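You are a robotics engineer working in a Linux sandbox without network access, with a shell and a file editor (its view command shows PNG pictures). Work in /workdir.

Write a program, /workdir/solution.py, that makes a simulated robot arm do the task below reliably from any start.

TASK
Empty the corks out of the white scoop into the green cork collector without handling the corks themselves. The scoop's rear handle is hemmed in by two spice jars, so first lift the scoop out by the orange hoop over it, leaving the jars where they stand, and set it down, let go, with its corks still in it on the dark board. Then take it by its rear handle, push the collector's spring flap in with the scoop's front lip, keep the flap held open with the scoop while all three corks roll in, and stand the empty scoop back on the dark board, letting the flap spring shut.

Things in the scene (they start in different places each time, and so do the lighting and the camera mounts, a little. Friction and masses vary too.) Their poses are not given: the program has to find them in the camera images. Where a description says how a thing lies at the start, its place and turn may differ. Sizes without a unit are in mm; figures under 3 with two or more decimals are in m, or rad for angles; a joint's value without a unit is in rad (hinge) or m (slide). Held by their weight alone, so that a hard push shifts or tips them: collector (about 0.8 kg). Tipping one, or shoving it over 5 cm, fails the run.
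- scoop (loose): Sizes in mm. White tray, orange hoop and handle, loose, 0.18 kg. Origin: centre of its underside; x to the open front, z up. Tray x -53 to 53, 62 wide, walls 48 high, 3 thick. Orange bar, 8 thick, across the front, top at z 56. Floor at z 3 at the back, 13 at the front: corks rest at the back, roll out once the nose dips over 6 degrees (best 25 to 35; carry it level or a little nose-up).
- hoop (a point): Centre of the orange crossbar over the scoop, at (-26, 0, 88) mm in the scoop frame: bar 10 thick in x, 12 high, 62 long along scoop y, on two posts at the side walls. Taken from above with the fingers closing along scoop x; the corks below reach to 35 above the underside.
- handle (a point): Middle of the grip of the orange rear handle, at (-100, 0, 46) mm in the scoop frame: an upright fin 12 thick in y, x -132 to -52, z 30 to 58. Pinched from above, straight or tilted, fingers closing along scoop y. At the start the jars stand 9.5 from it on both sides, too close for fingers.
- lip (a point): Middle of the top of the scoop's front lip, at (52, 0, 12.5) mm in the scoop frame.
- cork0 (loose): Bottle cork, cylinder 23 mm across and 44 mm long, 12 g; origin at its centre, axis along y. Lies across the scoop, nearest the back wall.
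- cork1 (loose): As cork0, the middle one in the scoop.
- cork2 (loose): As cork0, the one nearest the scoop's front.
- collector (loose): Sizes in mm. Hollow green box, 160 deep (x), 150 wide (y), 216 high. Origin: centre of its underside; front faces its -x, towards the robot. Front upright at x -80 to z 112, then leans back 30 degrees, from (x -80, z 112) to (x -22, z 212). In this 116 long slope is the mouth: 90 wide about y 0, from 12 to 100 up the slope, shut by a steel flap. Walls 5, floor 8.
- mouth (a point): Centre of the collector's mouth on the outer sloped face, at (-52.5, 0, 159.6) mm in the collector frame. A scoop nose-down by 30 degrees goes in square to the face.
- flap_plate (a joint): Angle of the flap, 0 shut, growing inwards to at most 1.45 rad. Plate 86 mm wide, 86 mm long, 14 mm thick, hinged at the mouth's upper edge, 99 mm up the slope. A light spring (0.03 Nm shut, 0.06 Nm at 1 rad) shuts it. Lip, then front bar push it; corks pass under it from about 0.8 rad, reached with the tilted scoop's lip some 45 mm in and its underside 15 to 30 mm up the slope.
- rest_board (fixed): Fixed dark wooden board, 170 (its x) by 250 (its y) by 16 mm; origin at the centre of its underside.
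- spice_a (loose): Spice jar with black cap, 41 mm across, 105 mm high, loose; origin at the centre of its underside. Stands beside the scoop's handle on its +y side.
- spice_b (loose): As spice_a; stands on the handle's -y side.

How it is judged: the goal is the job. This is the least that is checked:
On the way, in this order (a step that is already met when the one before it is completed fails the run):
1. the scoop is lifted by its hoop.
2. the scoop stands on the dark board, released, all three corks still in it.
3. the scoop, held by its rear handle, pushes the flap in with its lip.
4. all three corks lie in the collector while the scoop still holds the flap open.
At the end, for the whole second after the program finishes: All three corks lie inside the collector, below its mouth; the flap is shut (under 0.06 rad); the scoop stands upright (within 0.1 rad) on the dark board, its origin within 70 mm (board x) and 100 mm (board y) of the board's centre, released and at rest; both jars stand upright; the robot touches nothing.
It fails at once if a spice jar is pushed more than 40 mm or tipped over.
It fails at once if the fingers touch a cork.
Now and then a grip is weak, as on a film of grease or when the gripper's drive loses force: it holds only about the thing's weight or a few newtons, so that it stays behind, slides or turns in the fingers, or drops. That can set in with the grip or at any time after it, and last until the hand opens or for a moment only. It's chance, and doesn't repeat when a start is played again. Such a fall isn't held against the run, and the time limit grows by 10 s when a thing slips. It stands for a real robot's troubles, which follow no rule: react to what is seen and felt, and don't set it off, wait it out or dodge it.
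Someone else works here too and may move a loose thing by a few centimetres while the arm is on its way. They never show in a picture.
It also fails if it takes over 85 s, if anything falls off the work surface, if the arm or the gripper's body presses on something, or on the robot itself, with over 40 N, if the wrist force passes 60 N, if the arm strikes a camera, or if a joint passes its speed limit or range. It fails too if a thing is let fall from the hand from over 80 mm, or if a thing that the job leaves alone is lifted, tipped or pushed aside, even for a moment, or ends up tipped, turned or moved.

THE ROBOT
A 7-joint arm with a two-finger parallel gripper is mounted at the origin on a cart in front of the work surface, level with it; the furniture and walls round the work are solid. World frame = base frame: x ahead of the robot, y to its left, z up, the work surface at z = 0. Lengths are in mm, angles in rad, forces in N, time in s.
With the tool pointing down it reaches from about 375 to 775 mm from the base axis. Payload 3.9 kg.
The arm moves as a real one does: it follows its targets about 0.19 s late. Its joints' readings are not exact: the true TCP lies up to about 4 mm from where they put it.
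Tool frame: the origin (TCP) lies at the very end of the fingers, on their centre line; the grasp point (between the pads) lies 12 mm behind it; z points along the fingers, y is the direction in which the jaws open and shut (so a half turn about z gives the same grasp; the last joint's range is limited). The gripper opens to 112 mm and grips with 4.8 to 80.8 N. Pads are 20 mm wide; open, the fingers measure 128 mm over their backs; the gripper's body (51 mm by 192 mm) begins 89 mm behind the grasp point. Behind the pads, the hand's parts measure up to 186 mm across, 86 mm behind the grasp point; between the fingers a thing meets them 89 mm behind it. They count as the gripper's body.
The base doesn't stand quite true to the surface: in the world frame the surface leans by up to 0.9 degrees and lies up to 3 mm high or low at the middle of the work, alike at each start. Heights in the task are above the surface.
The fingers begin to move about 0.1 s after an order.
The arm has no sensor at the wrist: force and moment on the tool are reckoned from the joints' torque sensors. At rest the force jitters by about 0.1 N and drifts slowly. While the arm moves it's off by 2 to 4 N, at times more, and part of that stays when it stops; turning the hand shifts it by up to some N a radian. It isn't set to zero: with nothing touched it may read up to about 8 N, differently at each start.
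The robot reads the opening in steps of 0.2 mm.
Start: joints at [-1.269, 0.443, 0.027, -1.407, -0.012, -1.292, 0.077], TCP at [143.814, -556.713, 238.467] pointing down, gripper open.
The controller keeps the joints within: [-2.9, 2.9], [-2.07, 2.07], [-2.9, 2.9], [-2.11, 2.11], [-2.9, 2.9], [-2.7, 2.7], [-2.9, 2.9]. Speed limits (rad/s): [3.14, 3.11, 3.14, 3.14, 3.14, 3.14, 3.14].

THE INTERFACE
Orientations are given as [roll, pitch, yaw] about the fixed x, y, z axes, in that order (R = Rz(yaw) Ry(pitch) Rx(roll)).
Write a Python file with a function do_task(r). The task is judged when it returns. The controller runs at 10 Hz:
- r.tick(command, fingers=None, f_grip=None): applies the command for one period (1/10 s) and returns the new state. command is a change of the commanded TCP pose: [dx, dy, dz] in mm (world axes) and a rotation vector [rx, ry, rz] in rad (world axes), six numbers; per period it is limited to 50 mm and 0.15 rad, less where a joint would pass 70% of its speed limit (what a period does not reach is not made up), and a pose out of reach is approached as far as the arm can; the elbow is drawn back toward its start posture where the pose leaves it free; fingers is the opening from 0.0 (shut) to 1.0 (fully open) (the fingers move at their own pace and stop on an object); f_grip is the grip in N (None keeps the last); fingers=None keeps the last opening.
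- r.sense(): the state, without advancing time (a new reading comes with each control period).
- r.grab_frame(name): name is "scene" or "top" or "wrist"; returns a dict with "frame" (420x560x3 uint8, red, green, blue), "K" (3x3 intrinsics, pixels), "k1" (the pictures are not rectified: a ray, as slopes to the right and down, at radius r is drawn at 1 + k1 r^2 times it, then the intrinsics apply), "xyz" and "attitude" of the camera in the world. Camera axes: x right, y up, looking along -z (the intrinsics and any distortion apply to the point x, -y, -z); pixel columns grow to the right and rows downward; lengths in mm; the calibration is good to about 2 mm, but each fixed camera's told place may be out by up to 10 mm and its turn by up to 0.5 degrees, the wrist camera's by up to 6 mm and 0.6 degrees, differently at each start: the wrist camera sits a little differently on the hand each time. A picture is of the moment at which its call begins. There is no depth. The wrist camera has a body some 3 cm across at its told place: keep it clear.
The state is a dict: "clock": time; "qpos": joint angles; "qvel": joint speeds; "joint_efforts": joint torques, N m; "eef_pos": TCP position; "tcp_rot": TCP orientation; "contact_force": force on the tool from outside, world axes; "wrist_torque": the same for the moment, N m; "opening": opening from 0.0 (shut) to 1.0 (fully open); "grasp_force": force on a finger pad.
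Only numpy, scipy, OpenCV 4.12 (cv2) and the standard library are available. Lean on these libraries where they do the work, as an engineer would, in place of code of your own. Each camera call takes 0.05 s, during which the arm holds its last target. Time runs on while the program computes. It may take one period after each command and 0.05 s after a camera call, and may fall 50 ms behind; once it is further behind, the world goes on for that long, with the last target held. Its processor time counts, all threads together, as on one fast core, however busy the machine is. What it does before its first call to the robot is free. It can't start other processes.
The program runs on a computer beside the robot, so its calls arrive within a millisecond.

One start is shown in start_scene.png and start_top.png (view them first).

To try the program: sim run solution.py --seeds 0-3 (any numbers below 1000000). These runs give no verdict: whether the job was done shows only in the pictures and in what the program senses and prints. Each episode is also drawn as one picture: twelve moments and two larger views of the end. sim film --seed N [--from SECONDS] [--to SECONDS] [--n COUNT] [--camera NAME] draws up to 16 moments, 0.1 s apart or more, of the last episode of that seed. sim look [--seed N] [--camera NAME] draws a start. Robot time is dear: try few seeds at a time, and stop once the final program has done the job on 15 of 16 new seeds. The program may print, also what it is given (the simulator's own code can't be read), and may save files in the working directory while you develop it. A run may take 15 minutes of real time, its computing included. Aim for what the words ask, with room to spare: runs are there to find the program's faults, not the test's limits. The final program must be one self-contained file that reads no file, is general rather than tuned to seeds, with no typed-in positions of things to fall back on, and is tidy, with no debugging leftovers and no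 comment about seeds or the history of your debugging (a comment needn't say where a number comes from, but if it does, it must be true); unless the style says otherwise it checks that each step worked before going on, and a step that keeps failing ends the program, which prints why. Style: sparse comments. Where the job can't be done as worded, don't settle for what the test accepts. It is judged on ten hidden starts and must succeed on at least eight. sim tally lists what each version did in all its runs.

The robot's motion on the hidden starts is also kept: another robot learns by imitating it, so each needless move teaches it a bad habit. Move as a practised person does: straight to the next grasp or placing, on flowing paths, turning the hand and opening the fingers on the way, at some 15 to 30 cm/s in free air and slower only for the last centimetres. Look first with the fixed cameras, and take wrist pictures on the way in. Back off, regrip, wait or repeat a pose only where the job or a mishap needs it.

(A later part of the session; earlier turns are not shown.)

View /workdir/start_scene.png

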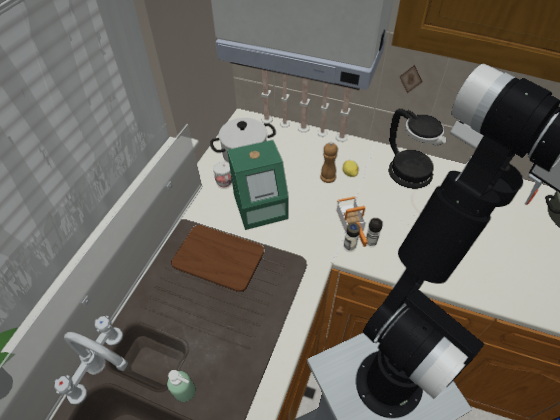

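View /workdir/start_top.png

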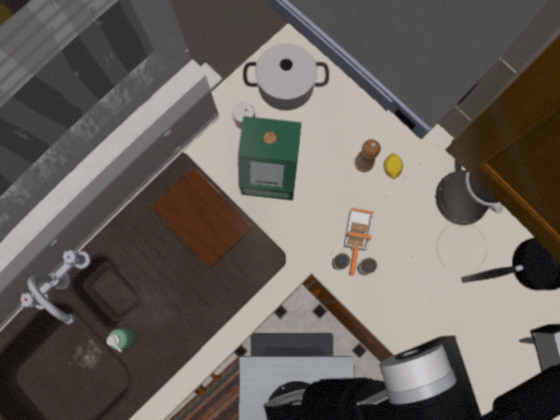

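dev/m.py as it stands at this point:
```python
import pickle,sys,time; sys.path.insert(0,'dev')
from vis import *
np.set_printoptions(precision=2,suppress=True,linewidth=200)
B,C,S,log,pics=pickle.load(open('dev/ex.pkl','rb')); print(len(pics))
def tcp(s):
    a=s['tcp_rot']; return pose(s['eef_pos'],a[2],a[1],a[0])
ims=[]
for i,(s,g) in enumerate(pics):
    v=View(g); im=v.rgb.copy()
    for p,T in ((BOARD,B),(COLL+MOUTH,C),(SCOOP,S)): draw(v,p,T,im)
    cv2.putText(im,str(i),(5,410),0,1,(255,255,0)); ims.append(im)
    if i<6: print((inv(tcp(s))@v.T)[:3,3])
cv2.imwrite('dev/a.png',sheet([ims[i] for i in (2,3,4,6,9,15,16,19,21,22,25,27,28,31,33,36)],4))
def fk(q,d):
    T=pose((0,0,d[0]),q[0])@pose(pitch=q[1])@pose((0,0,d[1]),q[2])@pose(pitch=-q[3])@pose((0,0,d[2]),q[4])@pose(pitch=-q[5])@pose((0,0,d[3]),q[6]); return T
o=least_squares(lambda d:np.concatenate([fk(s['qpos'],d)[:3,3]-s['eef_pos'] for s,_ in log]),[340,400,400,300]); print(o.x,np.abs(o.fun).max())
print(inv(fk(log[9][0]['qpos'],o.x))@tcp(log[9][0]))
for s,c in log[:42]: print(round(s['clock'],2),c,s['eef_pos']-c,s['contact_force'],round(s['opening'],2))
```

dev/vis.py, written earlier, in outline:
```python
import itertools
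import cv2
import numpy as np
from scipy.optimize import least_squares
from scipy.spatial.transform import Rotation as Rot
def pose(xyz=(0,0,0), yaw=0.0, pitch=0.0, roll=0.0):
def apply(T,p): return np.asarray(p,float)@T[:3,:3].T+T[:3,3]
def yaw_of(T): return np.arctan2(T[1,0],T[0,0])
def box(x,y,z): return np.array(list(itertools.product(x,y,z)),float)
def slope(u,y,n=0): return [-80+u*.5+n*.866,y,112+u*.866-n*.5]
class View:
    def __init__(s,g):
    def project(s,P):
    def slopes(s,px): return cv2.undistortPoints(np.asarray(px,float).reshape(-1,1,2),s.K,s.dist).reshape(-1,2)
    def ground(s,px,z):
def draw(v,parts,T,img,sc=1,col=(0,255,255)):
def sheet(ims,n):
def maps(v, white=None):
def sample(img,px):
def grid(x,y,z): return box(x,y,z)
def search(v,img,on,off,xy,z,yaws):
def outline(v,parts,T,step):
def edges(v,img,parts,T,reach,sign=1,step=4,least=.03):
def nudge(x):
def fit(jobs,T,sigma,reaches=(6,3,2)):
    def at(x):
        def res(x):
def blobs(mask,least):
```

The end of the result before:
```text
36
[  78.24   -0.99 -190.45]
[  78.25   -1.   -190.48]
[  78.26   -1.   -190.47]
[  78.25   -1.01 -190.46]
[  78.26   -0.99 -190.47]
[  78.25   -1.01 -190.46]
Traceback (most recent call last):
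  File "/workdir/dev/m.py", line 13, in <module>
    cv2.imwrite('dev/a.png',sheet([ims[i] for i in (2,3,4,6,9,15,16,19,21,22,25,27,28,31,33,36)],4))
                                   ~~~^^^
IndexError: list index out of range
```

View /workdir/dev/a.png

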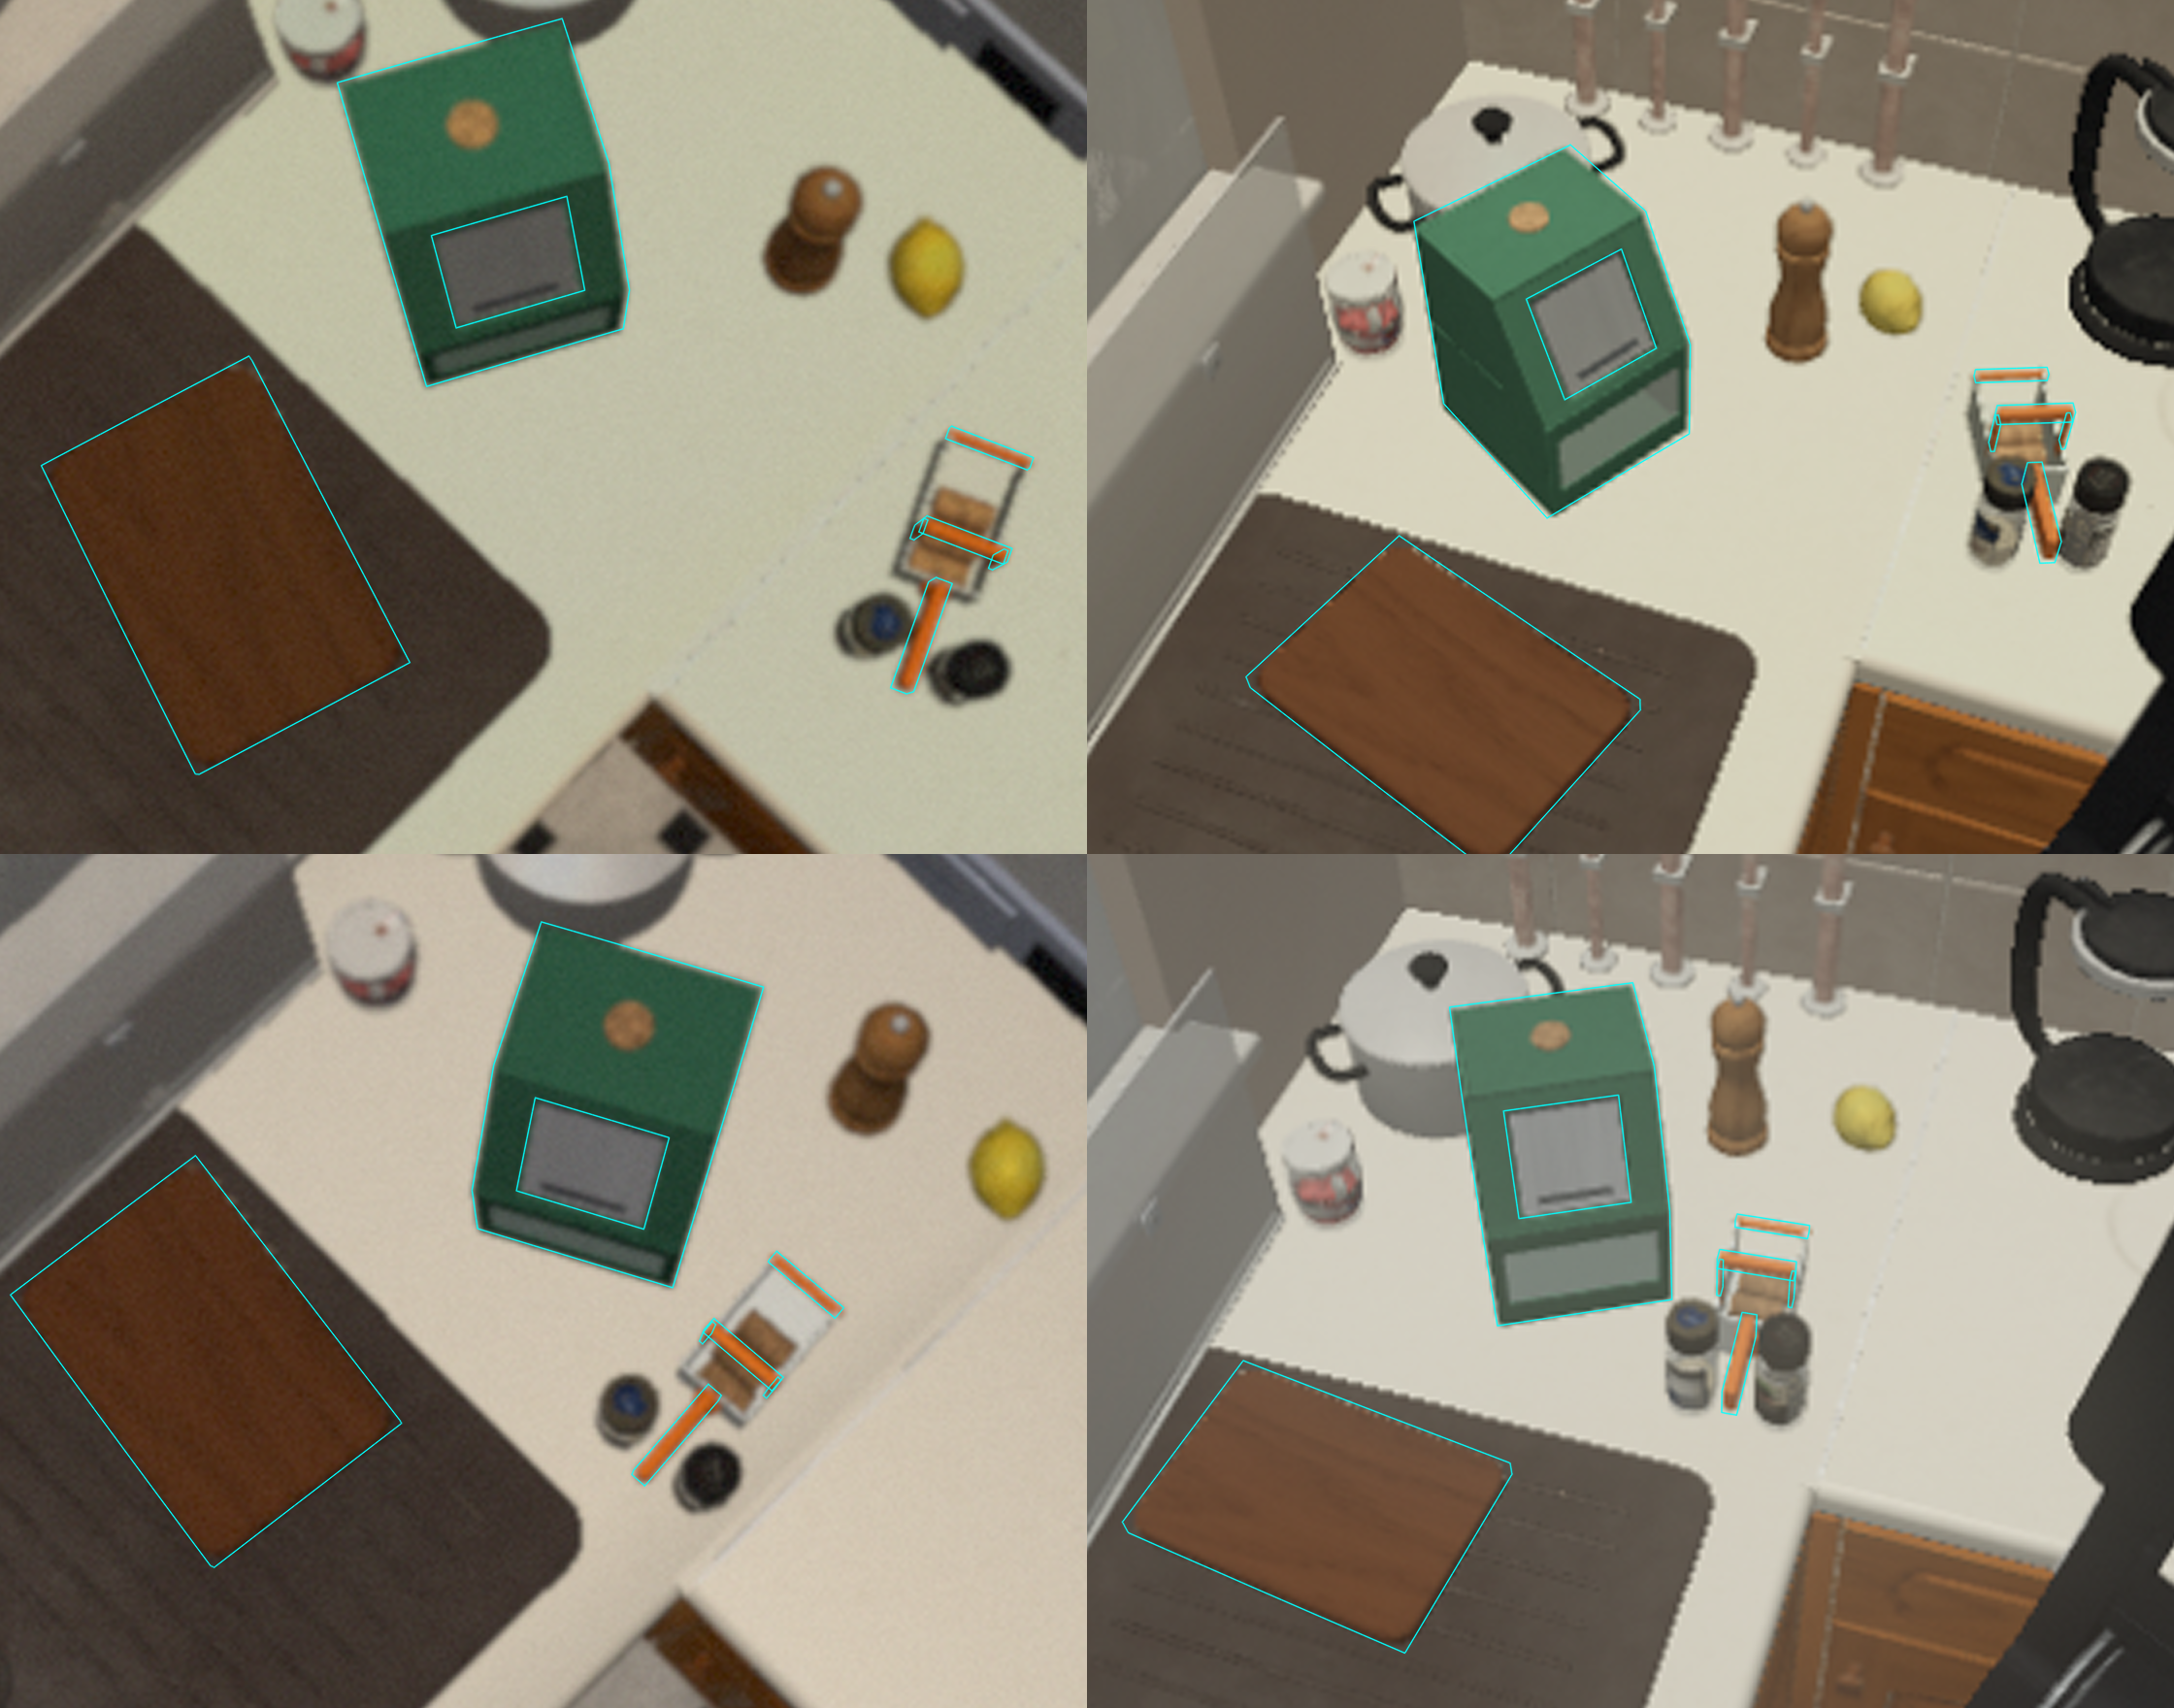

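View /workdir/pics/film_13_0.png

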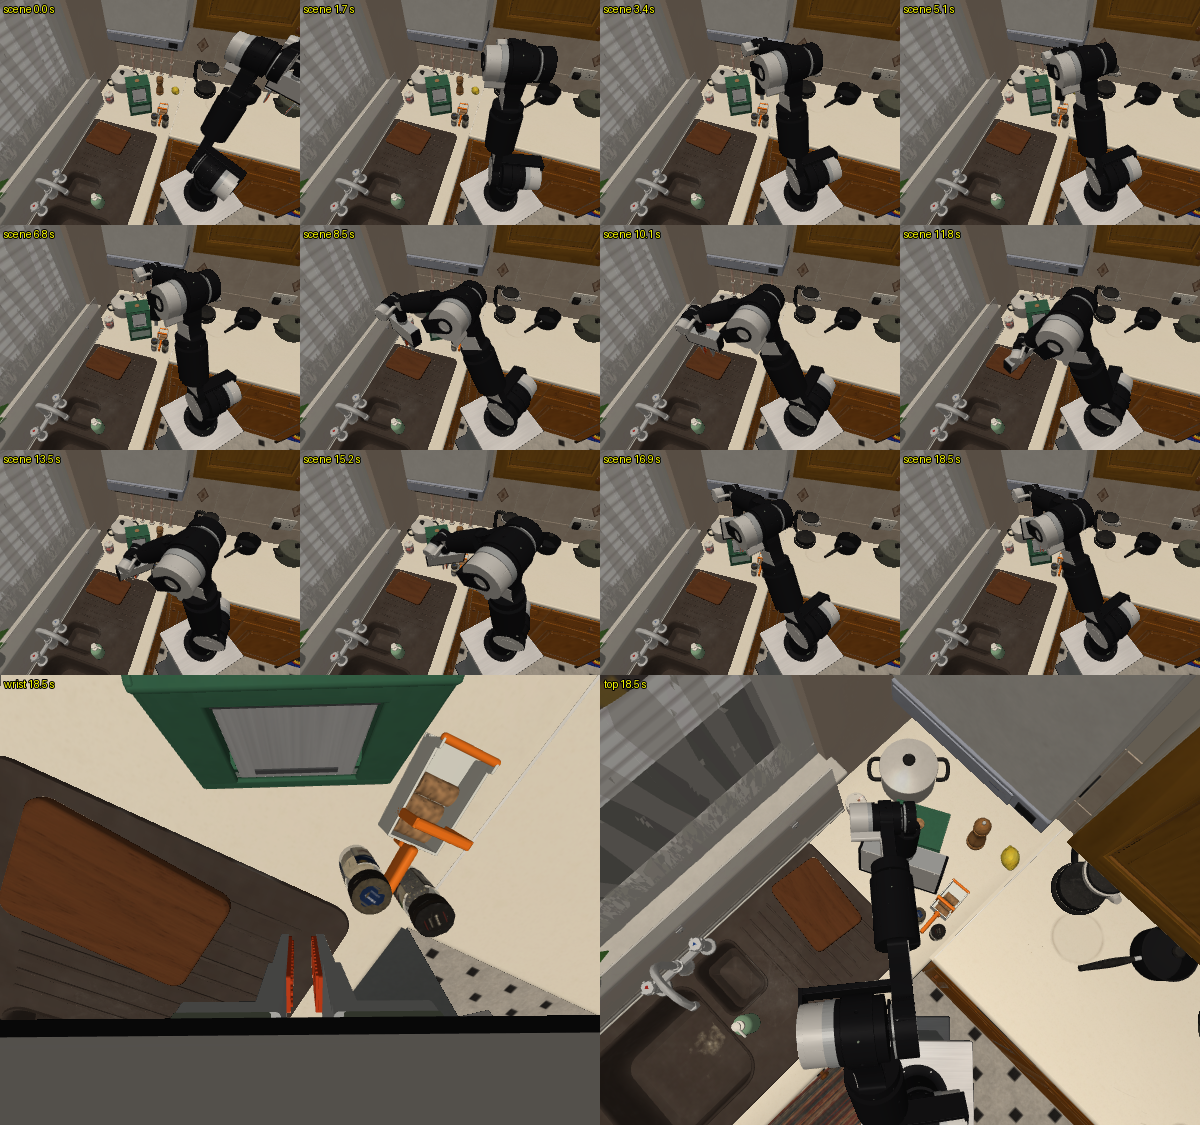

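```bash
cd /workdir; sed -i 's/33,36)/33,35)/' dev/m.py; python3 dev/m.py
```

View /workdir/dev/a.png

```text
36
[  78.24   -0.99 -190.45]
[  78.25   -1.   -190.48]
[  78.26   -1.   -190.47]
[  78.25   -1.01 -190.46]
[  78.26   -0.99 -190.47]
[  78.25   -1.01 -190.46]
[239.4  549.2  350.38 408.24] 48.76045051598173
[[ -1.    -0.     0.   -32.98]
 [  0.    -1.    -0.   -22.45]
 [  0.    -0.     1.    -0.19]
 [  0.     0.     0.     1.  ]]
0.28 [ 146.21 -553.49  237.61] [-2.43 -2.87  0.24] [ 1.85  1.36 -2.34] 1.0
0.38 [ 153.14 -545.22  236.96] [ -9.12 -10.67   0.95] [ 1.34  0.52 -2.11] 0.93
0.48 [ 164.14 -532.1   235.92] [-16.13 -19.12   1.4 ] [ 1.04  0.72 -4.58] 0.82
0.58 [ 178.74 -514.66  234.54] [-23.48 -27.61   2.22] [-0.13  1.65 -4.54] 0.71
0.68 [ 196.52 -493.44  232.86] [-29.7  -35.51   3.03] [-0.13  1.92 -3.93] 0.6
0.83 [ 217.   -468.99  230.93] [-29.02 -35.58   3.65] [ 1.3   2.12 -0.7 ] 0.44
0.93 [ 239.74 -441.85  228.78] [-37.52 -45.91   4.34] [ 1.36  0.12 -3.74] 0.4
1.03 [ 264.29 -412.54  226.47] [-43.06 -52.87   4.72] [ 2.03  1.37 -2.35] 0.4
1.13 [ 290.2  -381.62  224.02] [-46.32 -57.58   5.27] [ 2.44  1.82 -4.06] 0.4
1.23 [ 317.01 -349.62  221.49] [-49.16 -61.13   5.76] [ 3.1  -0.31 -3.81] 0.4
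1.38 [ 344.27 -317.08  218.92] [-42.57 -52.27   5.4 ] [ 3.98  2.72 -4.89] 0.4
1.48 [ 371.53 -284.54  216.35] [-48.65 -59.72   5.85] [ 2.38 -0.44 -3.9 ] 0.4
1.58 [ 398.34 -252.54  213.82] [-50.61 -62.65   5.94] [ 4.81  0.71 -3.15] 0.4
1.68 [ 424.24 -221.62  211.37] [-50.02 -62.75   6.54] [ 3.27  0.15 -3.24] 0.4
1.78 [ 448.79 -192.31  209.05] [-49.49 -60.3    8.01] [ 4.2   0.16 -1.49] 0.4
1.93 [ 471.53 -165.16  206.91] [-39.33 -44.98   6.74] [ 5.5   0.79 -3.  ] 0.4
2.03 [ 492.02 -140.71  204.97] [-41.1  -48.01   7.15] [ 4.5  -0.1  -3.87] 0.4
2.13 [ 509.79 -119.5   203.3 ] [-37.8  -46.23   7.18] [ 5.38  0.02 -4.71] 0.4
2.23 [ 524.4  -102.06  201.92] [-32.69 -40.72   6.78] [ 3.78 -0.45 -3.48] 0.4
2.33 [535.39 -88.94 200.88] [-26.8  -33.31   6.1 ] [ 6.1  -1.11 -4.4 ] 0.4
2.48 [542.32 -80.67 200.23] [-15.28 -18.64   4.63] [ 6.3  -1.69 -4.63] 0.4
2.58 [544.73 -77.79 200.  ] [-10.38 -12.4    4.2 ] [ 7.31 -1.23 -2.76] 0.4
2.68 [544.73 -77.79 200.  ] [-4.96 -5.68  3.65] [ 6.02 -1.73 -3.55] 0.4
2.78 [544.73 -77.79 200.  ] [-1.78 -1.5   2.58] [ 5.65 -1.5  -4.11] 0.4
2.88 [544.73 -77.79 200.  ] [-0.33  0.77  1.55] [ 5.71 -2.01 -3.42] 0.4
3.03 [544.73 -77.79 200.  ] [-0.02 -0.16  0.99] [ 6.47 -1.77 -3.81] 0.4
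3.13 [544.73 -77.79 200.  ] [-0.02 -0.88  0.87] [ 7.05 -1.91 -4.09] 0.4
3.28 [544.73 -77.79 196.78] [-0.02 -1.44  3.98] [ 6.93 -2.07 -3.07] 0.4
3.38 [544.73 -77.79 188.28] [-0.41 -0.93 11.49] [ 6.57 -2.11 -3.03] 0.4
3.48 [544.73 -77.79 176.27] [ 1.76 -0.93 20.19] [ 5.03 -0.89 -1.23] 0.4
3.58 [544.73 -77.79 162.5 ] [ 1.55 -0.7  24.62] [ 5.11 -0.97 -2.73] 0.4
3.68 [544.73 -77.79 148.73] [ 0.83 -0.55 25.89] [ 5.39 -1.03 -3.24] 0.4
3.83 [544.73 -77.79 136.72] [-0.06 -0.39 19.3 ] [ 5.6  -2.54 -2.82] 0.4
3.93 [544.73 -77.79 128.22] [ 0.21 -0.36 18.12] [ 4.2  -0.81 -2.81] 0.4
4.03 [544.73 -77.79 125.  ] [ 0.08 -0.34 11.99] [ 4.99 -0.06 -2.84] 0.4
4.13 [544.73 -77.79 125.  ] [-0.22 -0.3   5.18] [ 6.25 -1.81 -3.26] 0.4
4.23 [544.73 -77.79 125.  ] [-0.19 -0.36  2.09] [ 6.49 -1.01 -3.25] 0.4
4.38 [544.73 -77.79 125.  ] [ 0.1  -0.36  1.12] [ 6.11 -1.36 -3.99] 0.4
4.48 [544.73 -77.79 125.  ] [ 0.08 -0.33  0.97] [ 6.18 -1.12 -3.77] 0.4
4.58 [544.73 -77.79 125.  ] [-0.12 -0.34  0.75] [ 6.27 -1.37 -3.62] 0.4
4.73 [544.73 -77.79 129.08] [-0.43 -0.33 -3.58] [ 5.81 -1.36 -3.56] 0.4
4.83 [544.73 -77.79 139.84] [ -0.65  -0.25 -14.31] [ 6.6  -1.47 -3.67] 0.4
```

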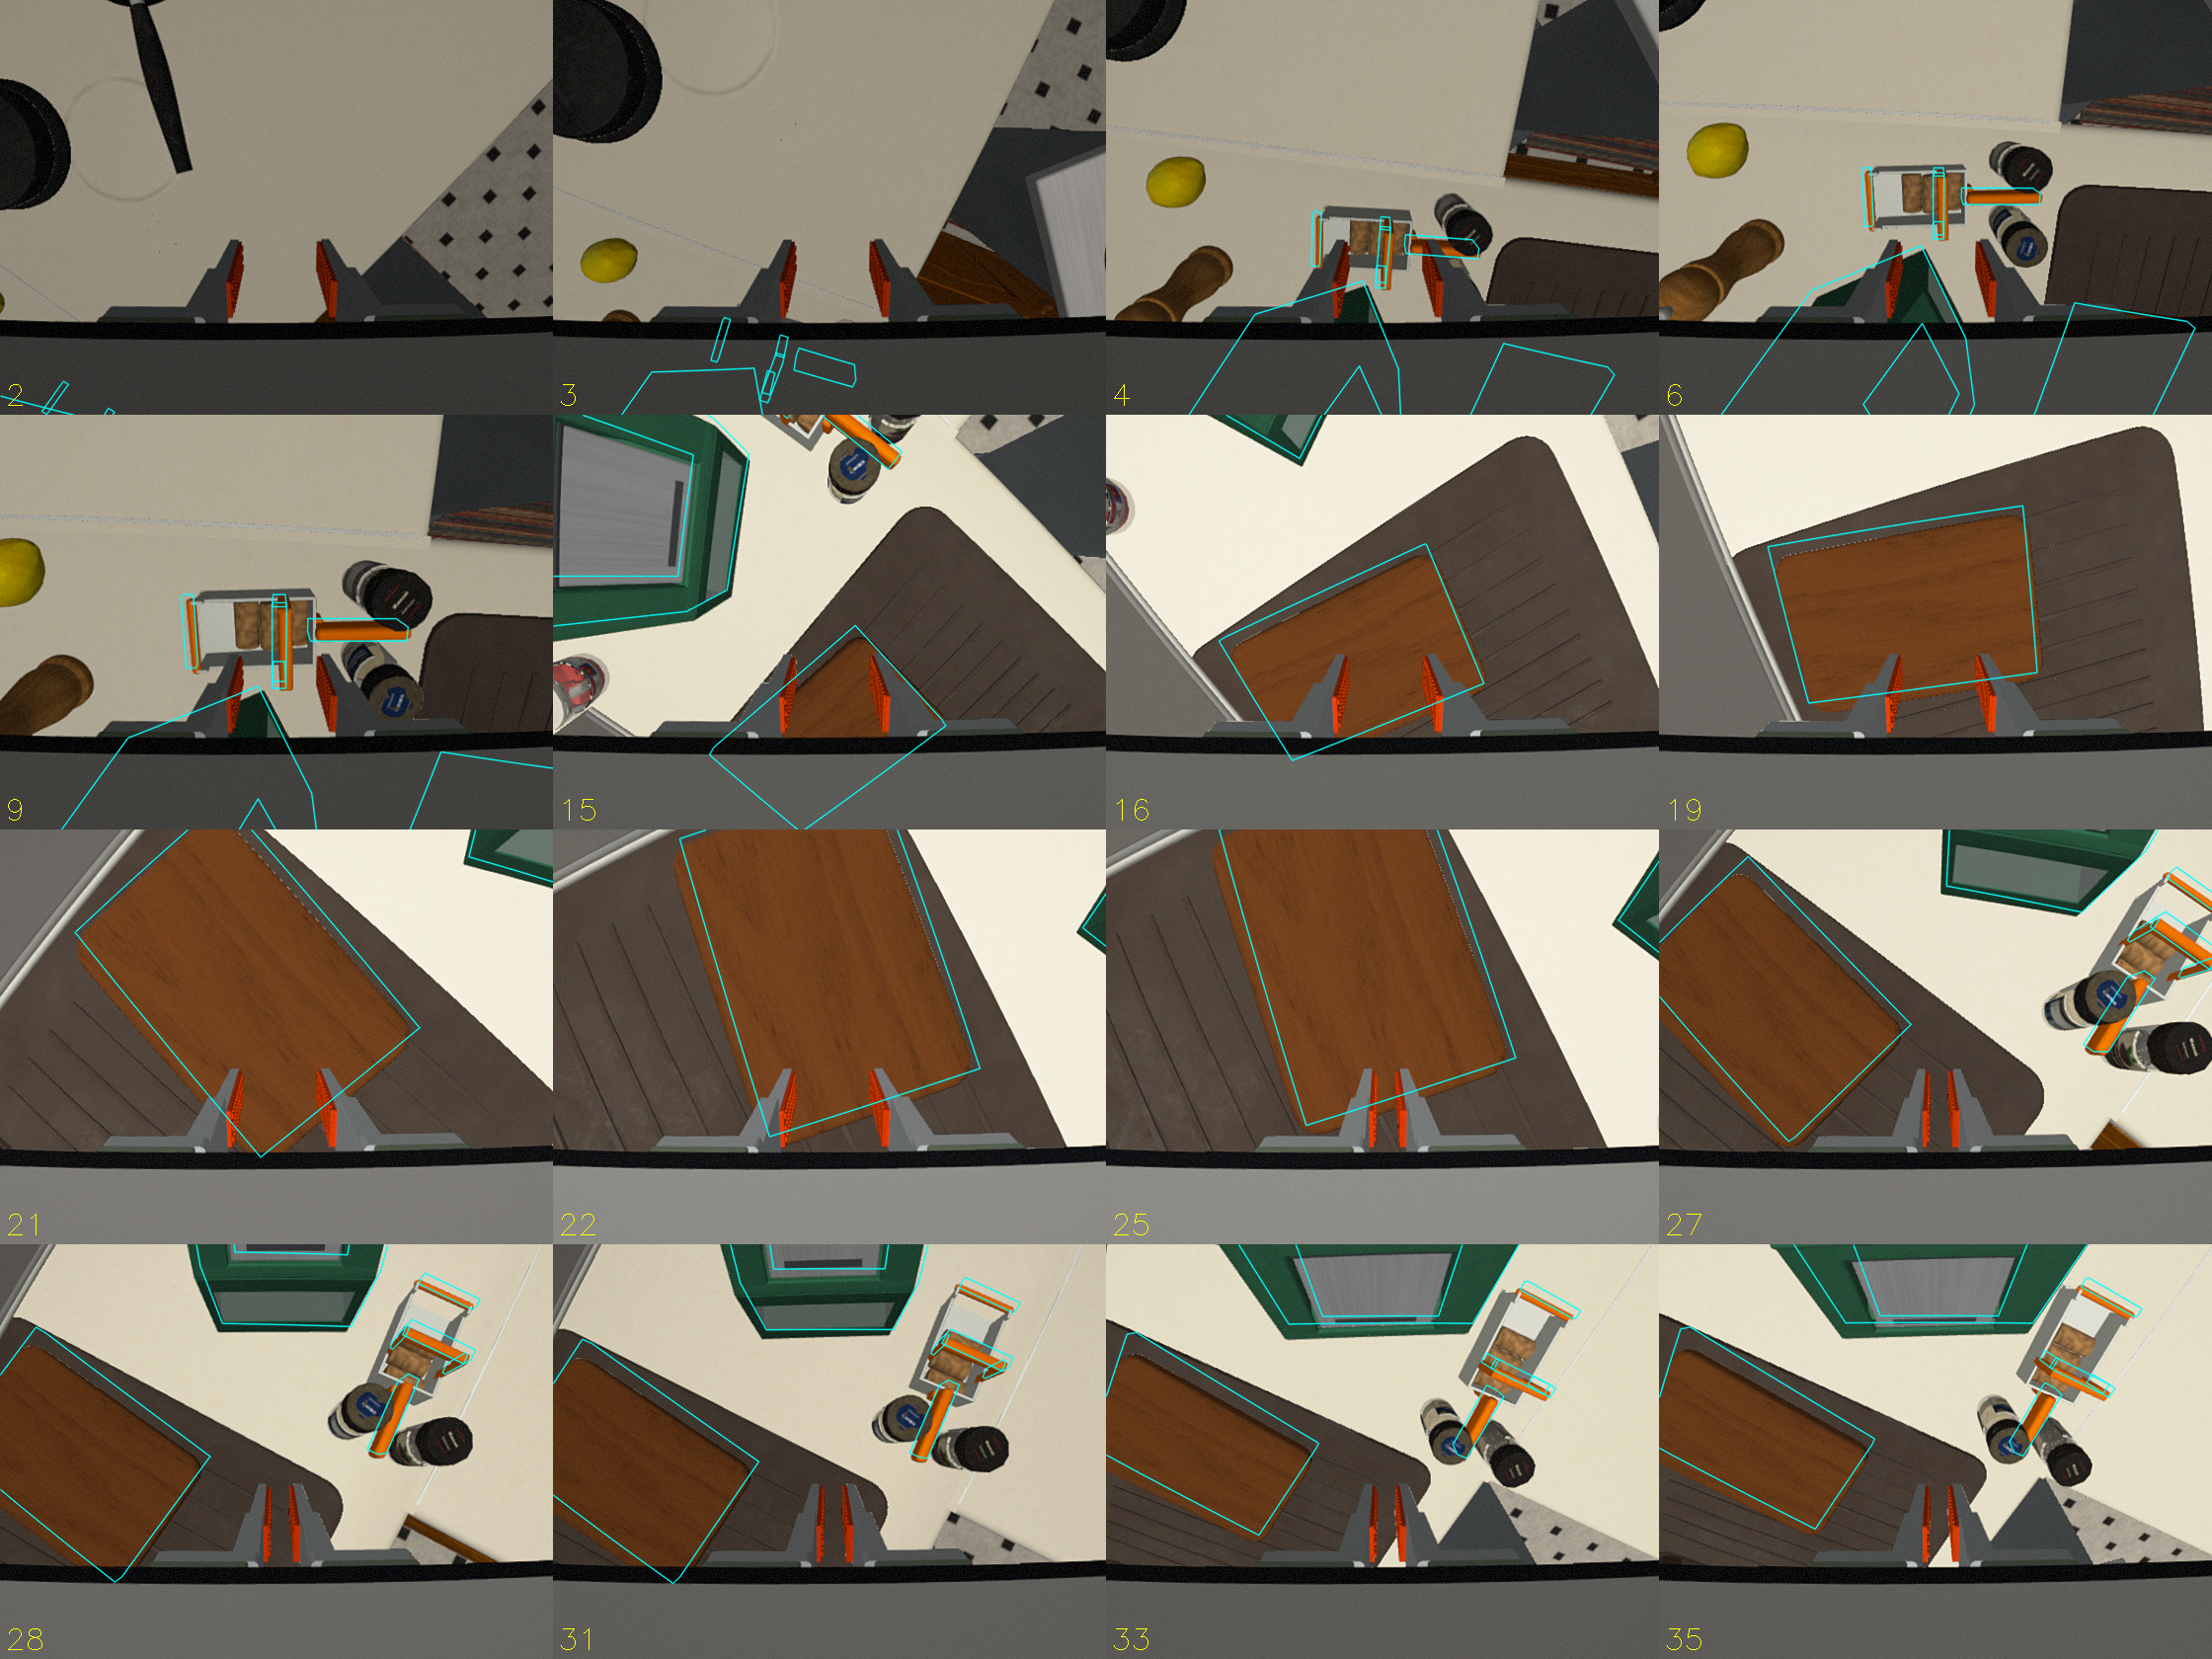

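```bash
cd /workdir; cat > dev/m.py <<'E'
import pickle,sys,time; sys.path.insert(0,'dev')
from vis import *
np.set_printoptions(precision=2,suppress=True,linewidth=200)
B,C,S,log,pics=pickle.load(open('dev/ex.pkl','rb'))
def tcp(s):
    a=s['tcp_rot']; return pose(s['eef_pos'],a[2],a[1],a[0])
def fk(q,d):
    return pose((0,0,d[0]),q[0])@pose((d[4],0,0),pitch=q[1])@pose((0,0,d[1]),q[2])@pose((d[5],d[8],0),pitch=-q[3])@pose((d[6],0,d[2]),q[4])@pose(pitch=-q[5])@pose((d[7],0,d[3]),q[6])
o=least_squares(lambda d:np.concatenate([fk(s['qpos'],d)[:3,3]-s['eef_pos'] for s,_ in log]),[340,400,400,300,0,0,0,0,0]); print(o.x,np.abs(o.fun).max())
D=[pickle.load(open(f'dev/s{i}.pkl','rb')) for i in range(12)]
d=D[1]; a,b=View(d['top']),View(d['scene'])
cv2.imwrite('dev/a.png',cv2.resize(sheet([a.rgb,b.rgb],2),None,fx=2,fy=2,interpolation=cv2.INTER_CUBIC))
cv2.imwrite('dev/b.png',cv2.resize(sheet([pics[9][1]['frame'][100:330,130:480],pics[35][1]['frame'][0:230,70:420],pics[27][1]['frame'][0:230,210:560],pics[15][1]['frame'][0:230,0:350]],2),None,fx=3,fy=3,interpolation=cv2.INTER_CUBIC))
E
python3 dev/m.py
```

View /workdir/dev/a.png

View /workdir/dev/b.png

```text
[196.86 560.71 380.25 366.25 -33.46 -11.84  -0.49 -15.2  -38.64] 19.994803442923285
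```

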